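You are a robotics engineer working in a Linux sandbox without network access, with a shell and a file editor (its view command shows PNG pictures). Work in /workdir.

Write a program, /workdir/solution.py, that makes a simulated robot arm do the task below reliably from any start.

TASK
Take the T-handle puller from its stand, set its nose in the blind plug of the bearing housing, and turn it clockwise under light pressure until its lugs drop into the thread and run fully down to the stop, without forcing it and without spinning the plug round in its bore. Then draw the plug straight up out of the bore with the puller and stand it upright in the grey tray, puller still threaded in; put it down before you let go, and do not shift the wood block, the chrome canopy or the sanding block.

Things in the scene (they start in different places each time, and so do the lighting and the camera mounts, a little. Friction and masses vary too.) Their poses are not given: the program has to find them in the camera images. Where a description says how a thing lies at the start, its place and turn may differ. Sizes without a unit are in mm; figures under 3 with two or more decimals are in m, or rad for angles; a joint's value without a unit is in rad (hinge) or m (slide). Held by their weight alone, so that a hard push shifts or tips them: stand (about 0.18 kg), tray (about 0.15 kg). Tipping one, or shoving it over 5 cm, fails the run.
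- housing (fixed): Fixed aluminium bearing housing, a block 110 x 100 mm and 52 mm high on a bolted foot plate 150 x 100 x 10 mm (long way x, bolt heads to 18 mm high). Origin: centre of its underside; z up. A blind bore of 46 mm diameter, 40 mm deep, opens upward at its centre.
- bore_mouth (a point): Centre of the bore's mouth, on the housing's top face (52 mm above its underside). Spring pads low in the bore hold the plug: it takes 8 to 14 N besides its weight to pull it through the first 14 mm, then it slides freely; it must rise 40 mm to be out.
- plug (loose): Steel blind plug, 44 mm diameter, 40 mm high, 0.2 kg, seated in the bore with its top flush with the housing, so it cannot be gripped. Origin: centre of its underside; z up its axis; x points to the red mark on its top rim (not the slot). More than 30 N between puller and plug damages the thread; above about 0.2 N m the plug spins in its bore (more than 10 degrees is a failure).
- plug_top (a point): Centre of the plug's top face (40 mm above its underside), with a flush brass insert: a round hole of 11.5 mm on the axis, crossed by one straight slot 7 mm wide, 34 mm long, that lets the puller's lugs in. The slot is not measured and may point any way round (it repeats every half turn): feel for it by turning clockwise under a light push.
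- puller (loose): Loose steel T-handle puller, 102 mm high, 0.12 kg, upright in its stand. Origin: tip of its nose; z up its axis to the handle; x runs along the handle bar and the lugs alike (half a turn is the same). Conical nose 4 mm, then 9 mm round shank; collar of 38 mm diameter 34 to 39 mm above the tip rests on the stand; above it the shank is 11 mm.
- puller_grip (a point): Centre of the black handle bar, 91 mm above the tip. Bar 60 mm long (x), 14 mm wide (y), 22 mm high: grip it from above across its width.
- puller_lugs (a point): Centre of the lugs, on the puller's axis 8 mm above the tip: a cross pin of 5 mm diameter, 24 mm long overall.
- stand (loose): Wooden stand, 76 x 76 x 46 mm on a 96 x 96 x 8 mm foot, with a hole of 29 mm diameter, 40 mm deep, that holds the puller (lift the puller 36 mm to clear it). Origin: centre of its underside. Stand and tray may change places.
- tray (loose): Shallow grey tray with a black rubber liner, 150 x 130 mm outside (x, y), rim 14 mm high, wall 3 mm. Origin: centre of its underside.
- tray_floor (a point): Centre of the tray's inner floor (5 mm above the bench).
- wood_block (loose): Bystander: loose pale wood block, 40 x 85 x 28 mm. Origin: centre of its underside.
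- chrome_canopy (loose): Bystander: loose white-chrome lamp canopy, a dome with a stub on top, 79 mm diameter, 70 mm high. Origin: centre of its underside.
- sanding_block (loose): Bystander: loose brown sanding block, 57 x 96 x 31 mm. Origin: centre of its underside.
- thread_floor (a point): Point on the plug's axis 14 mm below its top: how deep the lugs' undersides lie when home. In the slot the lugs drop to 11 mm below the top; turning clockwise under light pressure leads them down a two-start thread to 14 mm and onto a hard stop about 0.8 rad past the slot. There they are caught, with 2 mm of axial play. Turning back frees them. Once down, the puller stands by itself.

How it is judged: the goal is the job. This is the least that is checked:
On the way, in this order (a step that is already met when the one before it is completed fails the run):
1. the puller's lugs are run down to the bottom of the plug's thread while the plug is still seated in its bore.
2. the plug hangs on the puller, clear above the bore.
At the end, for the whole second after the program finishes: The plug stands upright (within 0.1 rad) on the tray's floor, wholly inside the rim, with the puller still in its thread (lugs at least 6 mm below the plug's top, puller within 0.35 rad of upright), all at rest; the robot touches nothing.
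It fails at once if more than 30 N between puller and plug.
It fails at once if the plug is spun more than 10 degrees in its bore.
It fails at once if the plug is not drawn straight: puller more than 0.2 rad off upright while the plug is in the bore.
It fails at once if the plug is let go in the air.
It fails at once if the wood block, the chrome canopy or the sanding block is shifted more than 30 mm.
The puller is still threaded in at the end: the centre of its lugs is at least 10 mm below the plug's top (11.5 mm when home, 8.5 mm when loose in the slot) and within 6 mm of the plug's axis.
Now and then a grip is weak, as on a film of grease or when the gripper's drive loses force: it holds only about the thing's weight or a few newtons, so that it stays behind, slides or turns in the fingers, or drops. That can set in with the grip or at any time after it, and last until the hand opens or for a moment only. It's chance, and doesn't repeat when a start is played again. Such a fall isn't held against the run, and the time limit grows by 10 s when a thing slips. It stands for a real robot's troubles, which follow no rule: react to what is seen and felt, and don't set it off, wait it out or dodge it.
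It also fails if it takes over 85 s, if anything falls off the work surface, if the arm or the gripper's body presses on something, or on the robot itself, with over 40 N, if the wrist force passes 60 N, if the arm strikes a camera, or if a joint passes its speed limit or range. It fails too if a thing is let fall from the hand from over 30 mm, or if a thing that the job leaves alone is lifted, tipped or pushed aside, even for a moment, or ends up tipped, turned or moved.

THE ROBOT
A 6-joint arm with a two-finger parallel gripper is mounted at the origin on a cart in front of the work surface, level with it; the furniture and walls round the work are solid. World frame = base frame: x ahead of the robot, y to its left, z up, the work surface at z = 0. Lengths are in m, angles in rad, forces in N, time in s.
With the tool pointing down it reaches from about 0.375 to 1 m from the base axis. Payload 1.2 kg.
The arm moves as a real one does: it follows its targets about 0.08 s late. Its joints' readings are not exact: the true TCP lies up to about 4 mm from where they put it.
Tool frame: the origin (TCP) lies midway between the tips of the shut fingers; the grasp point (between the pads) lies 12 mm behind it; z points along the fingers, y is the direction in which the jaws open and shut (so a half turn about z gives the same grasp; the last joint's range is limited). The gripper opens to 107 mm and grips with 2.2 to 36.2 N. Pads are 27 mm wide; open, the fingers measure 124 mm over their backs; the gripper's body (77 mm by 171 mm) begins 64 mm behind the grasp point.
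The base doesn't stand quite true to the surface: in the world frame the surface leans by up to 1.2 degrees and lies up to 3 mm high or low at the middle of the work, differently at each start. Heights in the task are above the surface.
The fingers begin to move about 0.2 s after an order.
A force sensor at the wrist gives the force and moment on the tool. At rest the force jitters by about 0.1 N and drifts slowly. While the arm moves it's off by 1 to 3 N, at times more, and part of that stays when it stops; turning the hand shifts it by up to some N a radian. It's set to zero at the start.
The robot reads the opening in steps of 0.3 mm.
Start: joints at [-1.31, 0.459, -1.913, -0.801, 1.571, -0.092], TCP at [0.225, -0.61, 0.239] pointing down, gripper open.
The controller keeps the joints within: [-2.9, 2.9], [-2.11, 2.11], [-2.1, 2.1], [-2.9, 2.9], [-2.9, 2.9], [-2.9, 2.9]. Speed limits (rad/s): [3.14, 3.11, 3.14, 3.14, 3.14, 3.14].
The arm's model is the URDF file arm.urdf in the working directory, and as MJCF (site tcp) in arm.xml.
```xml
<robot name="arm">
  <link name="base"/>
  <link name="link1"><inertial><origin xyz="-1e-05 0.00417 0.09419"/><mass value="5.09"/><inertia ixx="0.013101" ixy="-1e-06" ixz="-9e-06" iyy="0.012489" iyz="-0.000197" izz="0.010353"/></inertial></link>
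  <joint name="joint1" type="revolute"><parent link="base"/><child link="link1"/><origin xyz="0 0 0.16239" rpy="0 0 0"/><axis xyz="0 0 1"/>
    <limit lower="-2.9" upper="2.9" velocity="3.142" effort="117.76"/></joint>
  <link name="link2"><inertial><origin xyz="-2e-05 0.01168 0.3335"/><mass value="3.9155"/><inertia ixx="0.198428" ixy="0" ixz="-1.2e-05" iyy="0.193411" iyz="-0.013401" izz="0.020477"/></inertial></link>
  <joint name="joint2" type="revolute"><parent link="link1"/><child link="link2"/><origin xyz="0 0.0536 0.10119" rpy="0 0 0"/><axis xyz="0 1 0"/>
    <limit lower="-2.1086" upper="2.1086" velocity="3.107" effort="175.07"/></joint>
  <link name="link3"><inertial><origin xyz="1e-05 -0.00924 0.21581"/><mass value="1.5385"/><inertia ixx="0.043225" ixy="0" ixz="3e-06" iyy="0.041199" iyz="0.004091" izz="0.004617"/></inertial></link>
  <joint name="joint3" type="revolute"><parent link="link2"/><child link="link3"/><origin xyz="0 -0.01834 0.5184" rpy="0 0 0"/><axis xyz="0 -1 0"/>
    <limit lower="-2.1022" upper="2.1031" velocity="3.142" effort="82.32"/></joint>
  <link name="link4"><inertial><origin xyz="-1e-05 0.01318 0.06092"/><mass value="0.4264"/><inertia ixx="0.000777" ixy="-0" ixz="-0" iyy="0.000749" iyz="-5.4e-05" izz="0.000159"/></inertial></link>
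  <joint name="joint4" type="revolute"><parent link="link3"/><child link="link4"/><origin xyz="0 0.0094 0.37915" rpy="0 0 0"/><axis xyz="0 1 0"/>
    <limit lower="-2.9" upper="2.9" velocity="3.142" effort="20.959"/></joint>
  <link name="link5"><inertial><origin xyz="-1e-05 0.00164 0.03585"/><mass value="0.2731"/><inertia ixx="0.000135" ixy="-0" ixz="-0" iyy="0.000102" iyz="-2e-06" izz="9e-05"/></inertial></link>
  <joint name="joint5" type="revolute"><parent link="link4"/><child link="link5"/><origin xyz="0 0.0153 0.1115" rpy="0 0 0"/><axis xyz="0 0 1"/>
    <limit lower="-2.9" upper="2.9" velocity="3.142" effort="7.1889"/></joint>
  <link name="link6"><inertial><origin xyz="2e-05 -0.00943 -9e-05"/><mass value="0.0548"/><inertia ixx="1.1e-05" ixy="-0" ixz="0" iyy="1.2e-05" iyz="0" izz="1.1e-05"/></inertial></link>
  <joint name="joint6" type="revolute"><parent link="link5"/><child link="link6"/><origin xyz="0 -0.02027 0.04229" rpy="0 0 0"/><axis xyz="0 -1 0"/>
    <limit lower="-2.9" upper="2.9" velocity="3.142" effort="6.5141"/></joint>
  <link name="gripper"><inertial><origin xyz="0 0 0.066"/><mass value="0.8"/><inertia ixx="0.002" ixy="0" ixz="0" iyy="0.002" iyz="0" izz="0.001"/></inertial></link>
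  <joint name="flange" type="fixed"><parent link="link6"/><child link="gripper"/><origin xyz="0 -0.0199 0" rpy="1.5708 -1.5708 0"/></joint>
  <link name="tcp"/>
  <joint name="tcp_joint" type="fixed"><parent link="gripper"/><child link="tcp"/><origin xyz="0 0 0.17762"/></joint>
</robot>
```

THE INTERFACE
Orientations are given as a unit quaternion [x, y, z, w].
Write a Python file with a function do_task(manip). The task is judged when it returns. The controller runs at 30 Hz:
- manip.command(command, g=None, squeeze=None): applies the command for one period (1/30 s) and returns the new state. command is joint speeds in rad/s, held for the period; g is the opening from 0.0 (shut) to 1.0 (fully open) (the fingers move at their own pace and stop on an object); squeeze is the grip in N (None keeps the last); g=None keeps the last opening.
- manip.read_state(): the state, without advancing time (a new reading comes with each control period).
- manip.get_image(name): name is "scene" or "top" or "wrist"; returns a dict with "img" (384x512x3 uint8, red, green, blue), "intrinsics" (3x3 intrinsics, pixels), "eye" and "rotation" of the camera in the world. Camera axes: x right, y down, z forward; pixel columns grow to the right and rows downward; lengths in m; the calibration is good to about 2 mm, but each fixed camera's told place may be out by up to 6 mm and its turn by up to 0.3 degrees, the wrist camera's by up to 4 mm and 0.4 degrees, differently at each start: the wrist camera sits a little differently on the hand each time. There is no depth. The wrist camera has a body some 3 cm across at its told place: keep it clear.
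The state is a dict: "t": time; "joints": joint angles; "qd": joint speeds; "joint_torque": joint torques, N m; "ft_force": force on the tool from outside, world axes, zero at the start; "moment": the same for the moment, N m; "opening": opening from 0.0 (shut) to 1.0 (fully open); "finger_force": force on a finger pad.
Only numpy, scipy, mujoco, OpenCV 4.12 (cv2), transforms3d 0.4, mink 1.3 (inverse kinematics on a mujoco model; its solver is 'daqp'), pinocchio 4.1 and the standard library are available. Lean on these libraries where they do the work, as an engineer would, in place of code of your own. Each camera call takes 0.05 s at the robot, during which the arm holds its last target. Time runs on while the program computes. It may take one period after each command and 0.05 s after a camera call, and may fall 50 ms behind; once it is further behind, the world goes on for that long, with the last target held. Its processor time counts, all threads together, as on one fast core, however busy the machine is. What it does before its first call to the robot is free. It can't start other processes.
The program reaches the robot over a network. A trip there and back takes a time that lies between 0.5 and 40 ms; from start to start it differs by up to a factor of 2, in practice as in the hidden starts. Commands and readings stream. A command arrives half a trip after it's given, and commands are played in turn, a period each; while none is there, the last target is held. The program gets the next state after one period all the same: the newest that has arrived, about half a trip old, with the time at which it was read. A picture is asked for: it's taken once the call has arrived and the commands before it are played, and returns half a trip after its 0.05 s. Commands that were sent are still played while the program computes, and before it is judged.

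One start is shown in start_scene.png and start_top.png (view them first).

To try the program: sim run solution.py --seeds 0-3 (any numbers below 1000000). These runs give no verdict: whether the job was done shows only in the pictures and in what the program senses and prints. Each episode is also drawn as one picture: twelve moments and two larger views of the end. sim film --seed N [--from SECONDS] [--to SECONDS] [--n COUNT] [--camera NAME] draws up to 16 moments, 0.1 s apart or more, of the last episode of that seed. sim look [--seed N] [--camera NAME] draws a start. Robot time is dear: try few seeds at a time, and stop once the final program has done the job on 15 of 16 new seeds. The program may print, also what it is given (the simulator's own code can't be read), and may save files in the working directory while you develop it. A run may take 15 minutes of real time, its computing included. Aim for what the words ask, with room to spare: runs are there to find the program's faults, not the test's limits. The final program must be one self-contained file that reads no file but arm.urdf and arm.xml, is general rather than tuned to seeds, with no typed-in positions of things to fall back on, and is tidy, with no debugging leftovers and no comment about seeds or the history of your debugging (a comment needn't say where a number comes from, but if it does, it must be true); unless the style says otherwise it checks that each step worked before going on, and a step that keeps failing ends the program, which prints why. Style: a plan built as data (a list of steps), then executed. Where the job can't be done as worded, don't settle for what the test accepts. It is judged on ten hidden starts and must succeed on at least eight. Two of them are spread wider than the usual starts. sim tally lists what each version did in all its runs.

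View /workdir/start_scene.png

View /workdir/start_top.png

```bash
cd /workdir; ls -la; cat arm.xml; sim --help; sim run --help; sim look --help; sim film --help; nproc
```

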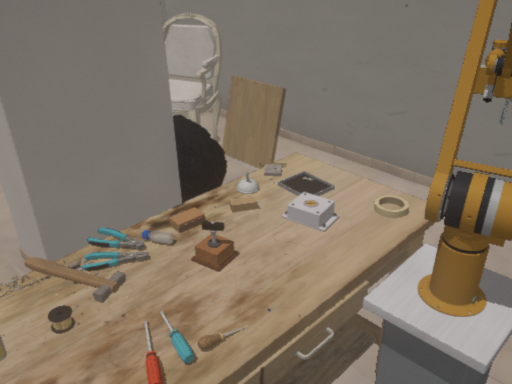

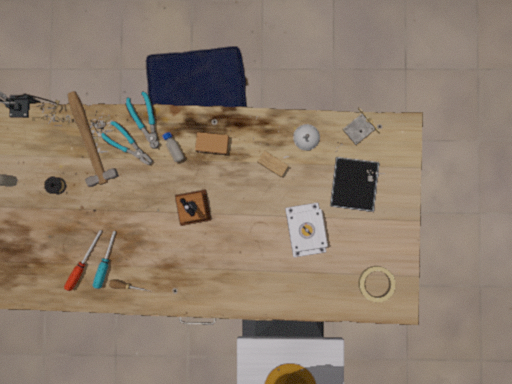

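```text
total 556
drwxr-xr-x  3 agent agent   4096 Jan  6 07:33 .
drwxr-xr-x 23 root  root    4096 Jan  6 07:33 ..
-rw-r--r--  1 agent agent   3038 Jan  1  1970 arm.urdf
-rw-r--r--  1 agent agent   2074 Jan  1  1970 arm.xml
drwxr-xr-x  2 agent agent   4096 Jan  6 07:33 pics
-rw-r--r--  1 agent agent 238746 Jan  1  1970 start_scene.png
-rw-r--r--  1 agent agent 305110 Jan  1  1970 start_top.png
<mujoco model="arm">
  <compiler angle="radian" eulerseq="XYZ"/>
  <worldbody>
    <body name="link1" pos="0 0 0.16239" euler="0 0 0">
      <joint name="joint1" axis="0 0 1" range="-2.9 2.9" armature="2.62"/>
      <inertial pos="-1e-05 0.00417 0.09419" mass="5.09" fullinertia="0.013101 0.012489 0.010353 -1e-06 -9e-06 -0.000197"/>
      <body name="link2" pos="0 0.0536 0.10119" euler="0 0 0">
        <joint name="joint2" axis="0 1 0" range="-2.1086 2.1086" armature="6.61"/>
        <inertial pos="-2e-05 0.01168 0.3335" mass="3.9155" fullinertia="0.198428 0.193411 0.020477 0 -1.2e-05 -0.013401"/>
        <body name="link3" pos="0 -0.01834 0.5184" euler="0 0 0">
          <joint name="joint3" axis="0 -1 0" range="-2.1022 2.1031" armature="0.94"/>
          <inertial pos="1e-05 -0.00924 0.21581" mass="1.5385" fullinertia="0.043225 0.041199 0.004617 0 3e-06 0.004091"/>
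          <body name="link4" pos="0 0.0094 0.37915" euler="0 0 0">
            <joint name="joint4" axis="0 1 0" range="-2.9 2.9" armature="0.122"/>
            <inertial pos="-1e-05 0.01318 0.06092" mass="0.4264" fullinertia="0.000777 0.000749 0.000159 -0 -0 -5.4e-05"/>
            <body name="link5" pos="0 0.0153 0.1115" euler="0 0 0">
              <joint name="joint5" axis="0 0 1" range="-2.9 2.9" armature="0.0224"/>
              <inertial pos="-1e-05 0.00164 0.03585" mass="0.2731" fullinertia="0.000135 0.000102 9e-05 -0 -0 -2e-06"/>
              <body name="link6" pos="0 -0.02027 0.04229" euler="0 0 0">
                <joint name="joint6" axis="0 -1 0" range="-2.9 2.9" armature="0.013"/>
                <inertial pos="2e-05 -0.00943 -9e-05" mass="0.0548" fullinertia="1.1e-05 1.2e-05 1.1e-05 -0 0 0"/>
                <body name="gripper" pos="0 -0.0199 0" euler="1.5708 -1.5708 0">
                  <inertial pos="0 0 0.066" mass="0.8" diaginertia="0.002 0.002 0.001"/>
                  <site name="tcp" pos="0 0 0.17762"/>
                </body>
              </body>
            </body>
          </body>
        </body>
      </body>
    </body>
  </worldbody>
</mujoco>usage: sim [-h] {run,look,film,tally} ...

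positional arguments:
  {run,look,film,tally}

options:
  -h, --help            show this help message and exit
usage: sim run [-h] [--seeds SEEDS] [--film] program

positional arguments:
  program

options:
  -h, --help     show this help message and exit
  --seeds SEEDS
  --film
usage: sim look [-h] [--seed SEED] [--camera CAMERA]

options:
  -h, --help       show this help message and exit
  --seed SEED
  --camera CAMERA
usage: sim film [-h] [--seed SEED] [--from START] [--to STOP] [--n N]
                [--camera CAMERA]

options:
  -h, --help       show this help message and exit
  --seed SEED
  --from START
  --to STOP
  --n N
  --camera CAMERA
4
```

```bash
cd /workdir; for s in 0 1 2; do sim look --seed $s; done; sim look --seed 0 --camera wrist; ls -la pics; python3 -c "import PIL, matplotlib"
```

```text
picture: /workdir/pics/look_1.png
picture: /workdir/pics/look_2.png
picture: /workdir/pics/look_3.png
picture: /workdir/pics/look_4.png
total 956
drwxr-xr-x 2 agent agent   4096 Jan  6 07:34 .
drwxr-xr-x 3 agent agent   4096 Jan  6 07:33 ..
-rw-r--r-- 1 agent agent 241249 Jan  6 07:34 look_1.png
-rw-r--r-- 1 agent agent 245938 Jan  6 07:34 look_2.png
-rw-r--r-- 1 agent agent 248467 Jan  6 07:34 look_3.png
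-rw-r--r-- 1 agent agent 228503 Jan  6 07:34 look_4.png
Traceback (most recent call last):
  File "<string>", line 1, in <module>
    import PIL, matplotlib
ModuleNotFoundError: No module named 'matplotlib'
```

View /workdir/pics/look_1.png

View /workdir/pics/look_2.png

View /workdir/pics/look_4.png

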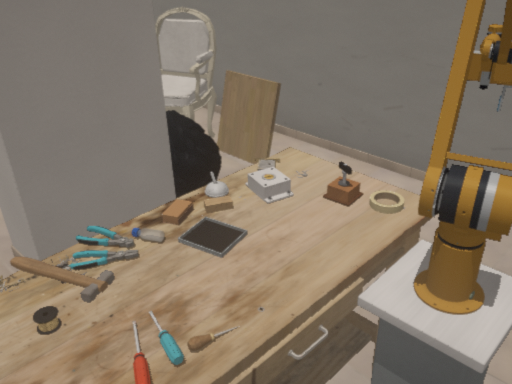

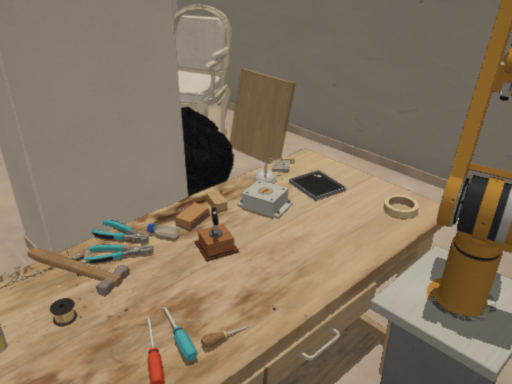

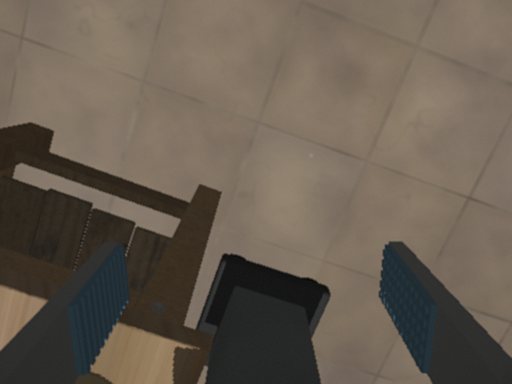

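```bash
cd /workdir; mkdir -p data dev; cat > dev/grab.py <<'E'
import numpy as np, pickle, time, os
def do_task(m):
    s=m.read_state()
    d={n:m.get_image(n) for n in ("top","scene","wrist")}
    d['s']=s
    k=len([f for f in os.listdir('data') if f.startswith('start')])
    pickle.dump(d,open('data/start_%d_%d.pkl'%(k,int(abs(d['top']['eye'][0])*1e6)),'wb'))
    np.set_printoptions(precision=4,suppress=True)
    print(s)
    for n in ("top","scene","wrist"): print(n,{k:v for k,v in d[n].items() if k!='img'})
E
time sim run dev/grab.py --seeds 0-1; ls data pics
```

```text
seed 0: ran (1.49 s)
  peaks (forces smoothed over 0.04 s; joint_speed as a share of its limit): {'wrist_N': 0.02, 'joint_speed': 0.0}
  printed:
    {'t': 0.0, 'joints': array([-1.3104,  0.4585, -1.9133, -0.8   ,  1.5708, -0.0924]), 'qd': array([ 0.0017, -0.0011, -0.0037, -0.001 , -0.0032, -0.0002]), 'joint_torque': array([ -0.0753, -23.0407,   8.2663,  -1.9698,  -0.0058,   0.0047]), 'ft_force': array([0., 0., 0.]), 'moment': array([-0.0001, -0.0008,  0.0005]), 'finger_force': 0.0, 'opening': 1.0011052828774825}
    top {'intrinsics': array([[470.6846,   0.    , 256.6351],
           [  0.    , 470.6846, 194.5976],
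           [  0.    ,   0.    ,   1.    ]]), 'eye': array([0.5276, 0.0846, 1.4038]), 'rotation': array([ 0.7077, -0.706 ,  0.0156, -0.0225])}
    scene {'intrinsics': array([[481.0906,   0.    , 255.2623],
           [  0.    , 481.0906, 192.3499],
           [  0.    ,   0.    ,   1.    ]]), 'eye': array([-0.2952,  0.9347,  0.8019]), 'rotation': array([-0.3153,  0.8085, -0.4561,  0.197 ])}
    wrist {'intrinsics': array([[407.1209,   0.    , 258.1457],
           [  0.    , 407.1209, 191.8808],
           [  0.    ,   0.    ,   1.    ]]), 'eye': array([ 0.2485, -0.6857,  0.3962]), 'rotation': array([-0.1735,  0.9743,  0.1413, -0.0249])}
seed 1: ran (1.48 s)
  peaks (forces smoothed over 0.04 s; joint_speed as a share of its limit): {'wrist_N': 0.01, 'joint_speed': 0.0}
  printed:
    {'t': 0.0, 'joints': array([-1.3104,  0.4591, -1.9133, -0.8001,  1.5708, -0.0924]), 'qd': array([-0.0006,  0.0006, -0.0028, -0.0003,  0.0034,  0.0031]), 'joint_torque': array([  0.3503, -20.8647,   8.2103,  -1.961 ,   0.0234,   0.0112]), 'ft_force': array([0., 0., 0.]), 'moment': array([0.0088, 0.0058, 0.0033]), 'finger_force': 0.0, 'opening': 1.0011052828774825}
    top {'intrinsics': array([[470.6846,   0.    , 256.6351],
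           [  0.    , 470.6846, 194.5976],
           [  0.    ,   0.    ,   1.    ]]), 'eye': array([0.55  , 0.0911, 1.3972]), 'rotation': array([-0.7003,  0.7138, -0.0073,  0.002 ])}
    scene {'intrinsics': array([[481.0906,   0.    , 255.2623],
           [  0.    , 481.0906, 192.3499],
           [  0.    ,   0.    ,   1.    ]]), 'eye': array([-0.2661,  0.9628,  0.8052]), 'rotation': array([-0.3389,  0.7997, -0.458 ,  0.1893])}
    wrist {'intrinsics': array([[407.1209,   0.    , 258.1457],
           [  0.    , 407.1209, 191.8808],
           [  0.    ,   0.    ,   1.    ]]), 'eye': array([ 0.2485, -0.6858,  0.3958]), 'rotation': array([-0.1735,  0.9743,  0.1416, -0.025 ])}
2 run
data:
start_0_550003.pkl
start_1_527581.pkl

pics:
look_1.png
look_2.png
look_3.png
look_4.png

real	0m2.689s
user	0m0.020s
sys	0m0.008s
```

```bash
cd /workdir; for s in $(seq 0 23); do p=$(sim look --seed $s --camera top | awk '{print $2}'); mv $p data/top_$s.png; done
python3 - <<'E'
import cv2,numpy as np
for k in range(2):
    ims=[cv2.imread(f'data/top_{s}.png')[70:340,130:450] for s in range(12*k,12*k+12)]
    cv2.imwrite(f'pics/m{k}.png',cv2.resize(np.vstack([np.hstack(ims[i*4:i*4+4]) for i in range(3)]),None,fx=1.4,fy=1.4,interpolation=cv2.INTER_CUBIC))
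E
```

View /workdir/pics/m0.png

View /workdir/pics/m1.png

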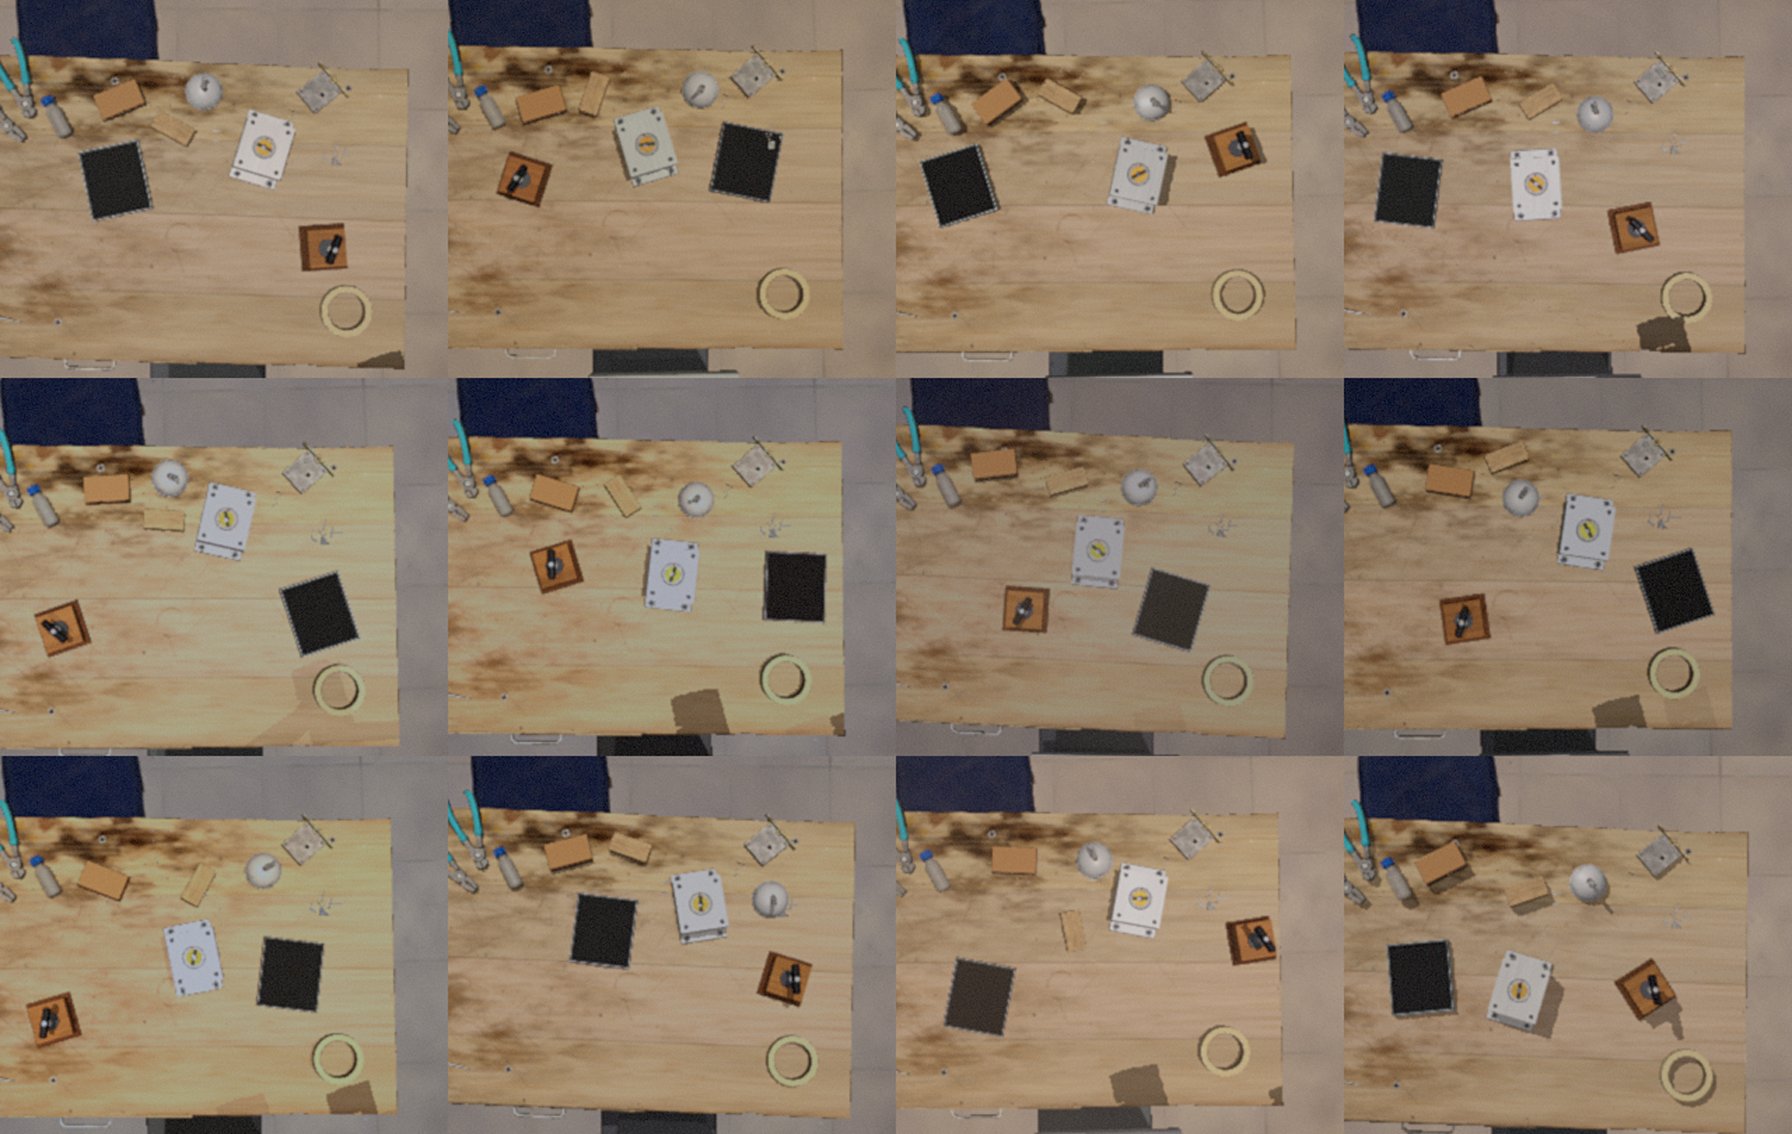

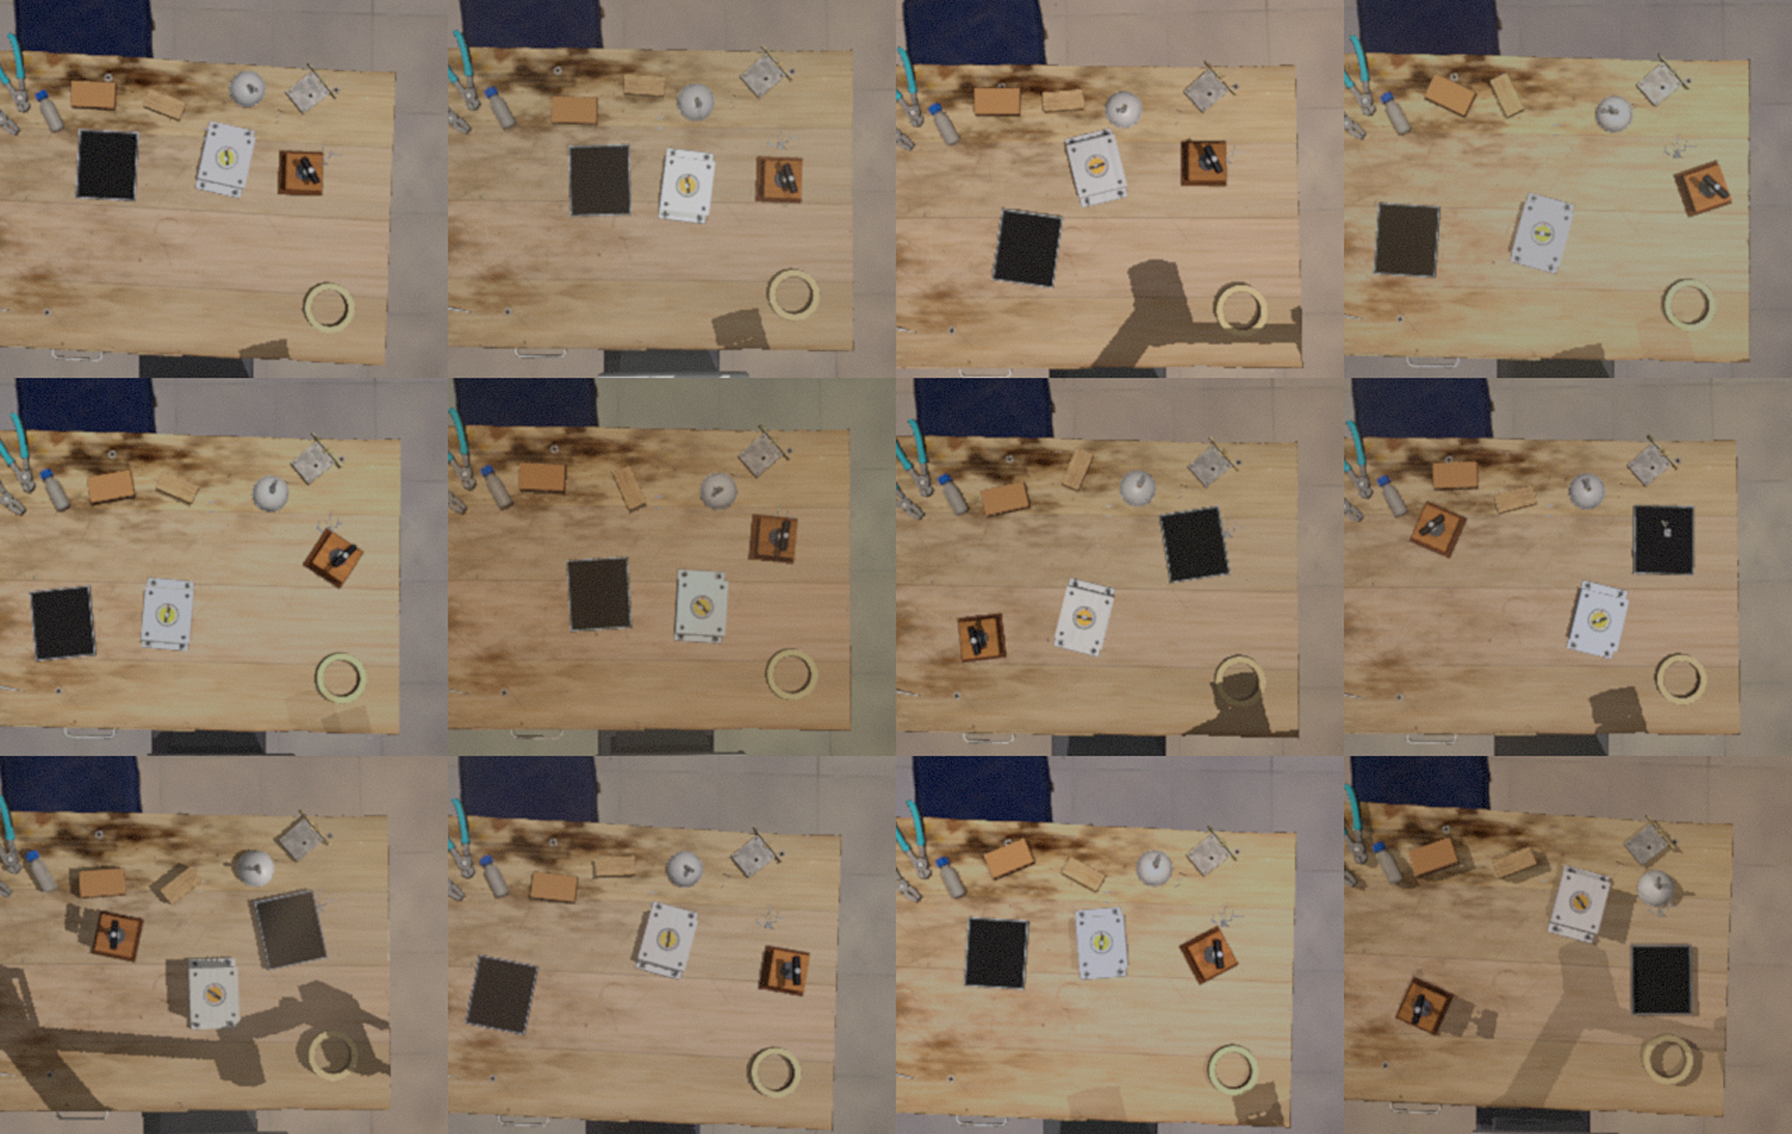

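```bash
cd /workdir; cat > dev/k.py <<'E'
import numpy as np, mujoco, pickle, glob, cv2
from scipy.spatial.transform import Rotation as Rot
np.set_printoptions(precision=4,suppress=True)
m=mujoco.MjModel.from_xml_path('arm.xml'); d=mujoco.MjData(m)
for f in sorted(glob.glob('data/start*')):
    D=pickle.load(open(f,'rb'))
    d.qpos[:]=D['s']['joints']; mujoco.mj_kinematics(m,d)
    p=d.site_xpos[0].copy();R=d.site_xmat[0].reshape(3,3).copy()
    print(p,R,sep='\n'); w=D['wrist']
    print(R.T@(w['eye']-p)); print(R.T@Rot.from_quat(w['rotation']).as_matrix())
    print(d.xaxis)
ims=[cv2.resize(cv2.imread(f'data/top_{s}.png')[120:290,170:430],None,fx=3.5,fy=3.5,interpolation=cv2.INTER_CUBIC) for s in (1,6,20,17)]
cv2.imwrite('pics/z.png',np.vstack([np.hstack(ims[:2]),np.hstack(ims[2:])]))
E
python3 dev/k.py
```

View /workdir/pics/z.png

```text
[ 0.2245 -0.6097  0.2379]
[[ 0.3455 -0.9384 -0.0004]
 [-0.9384 -0.3455  0.0015]
 [-0.0016 -0.0001 -1.    ]]
[ 0.0795  0.0038 -0.158 ]
[[-0.0004 -0.9591 -0.283 ]
 [ 1.     -0.0003 -0.0004]
 [ 0.0003 -0.283   0.9591]]
[[ 0.      0.      1.    ]
 [ 0.9663  0.2575  0.    ]
 [-0.9663 -0.2575 -0.    ]
 [ 0.9663  0.2575 -0.    ]
 [ 0.2575 -0.9663 -0.0016]
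 [-0.0004  0.0015 -1.    ]]
[ 0.2245 -0.6097  0.2383]
[[ 0.3455 -0.9384 -0.0002]
 [-0.9384 -0.3455  0.0009]
 [-0.0009 -0.0001 -1.    ]]
[ 0.0795  0.0038 -0.158 ]
[[-0.0004 -0.9591 -0.283 ]
 [ 1.     -0.0003 -0.0005]
 [ 0.0003 -0.283   0.9591]]
[[ 0.      0.      1.    ]
 [ 0.9663  0.2575  0.    ]
 [-0.9663 -0.2575  0.    ]
 [ 0.9663  0.2575  0.    ]
 [ 0.2575 -0.9663 -0.0009]
 [-0.0002  0.0009 -1.    ]]
```

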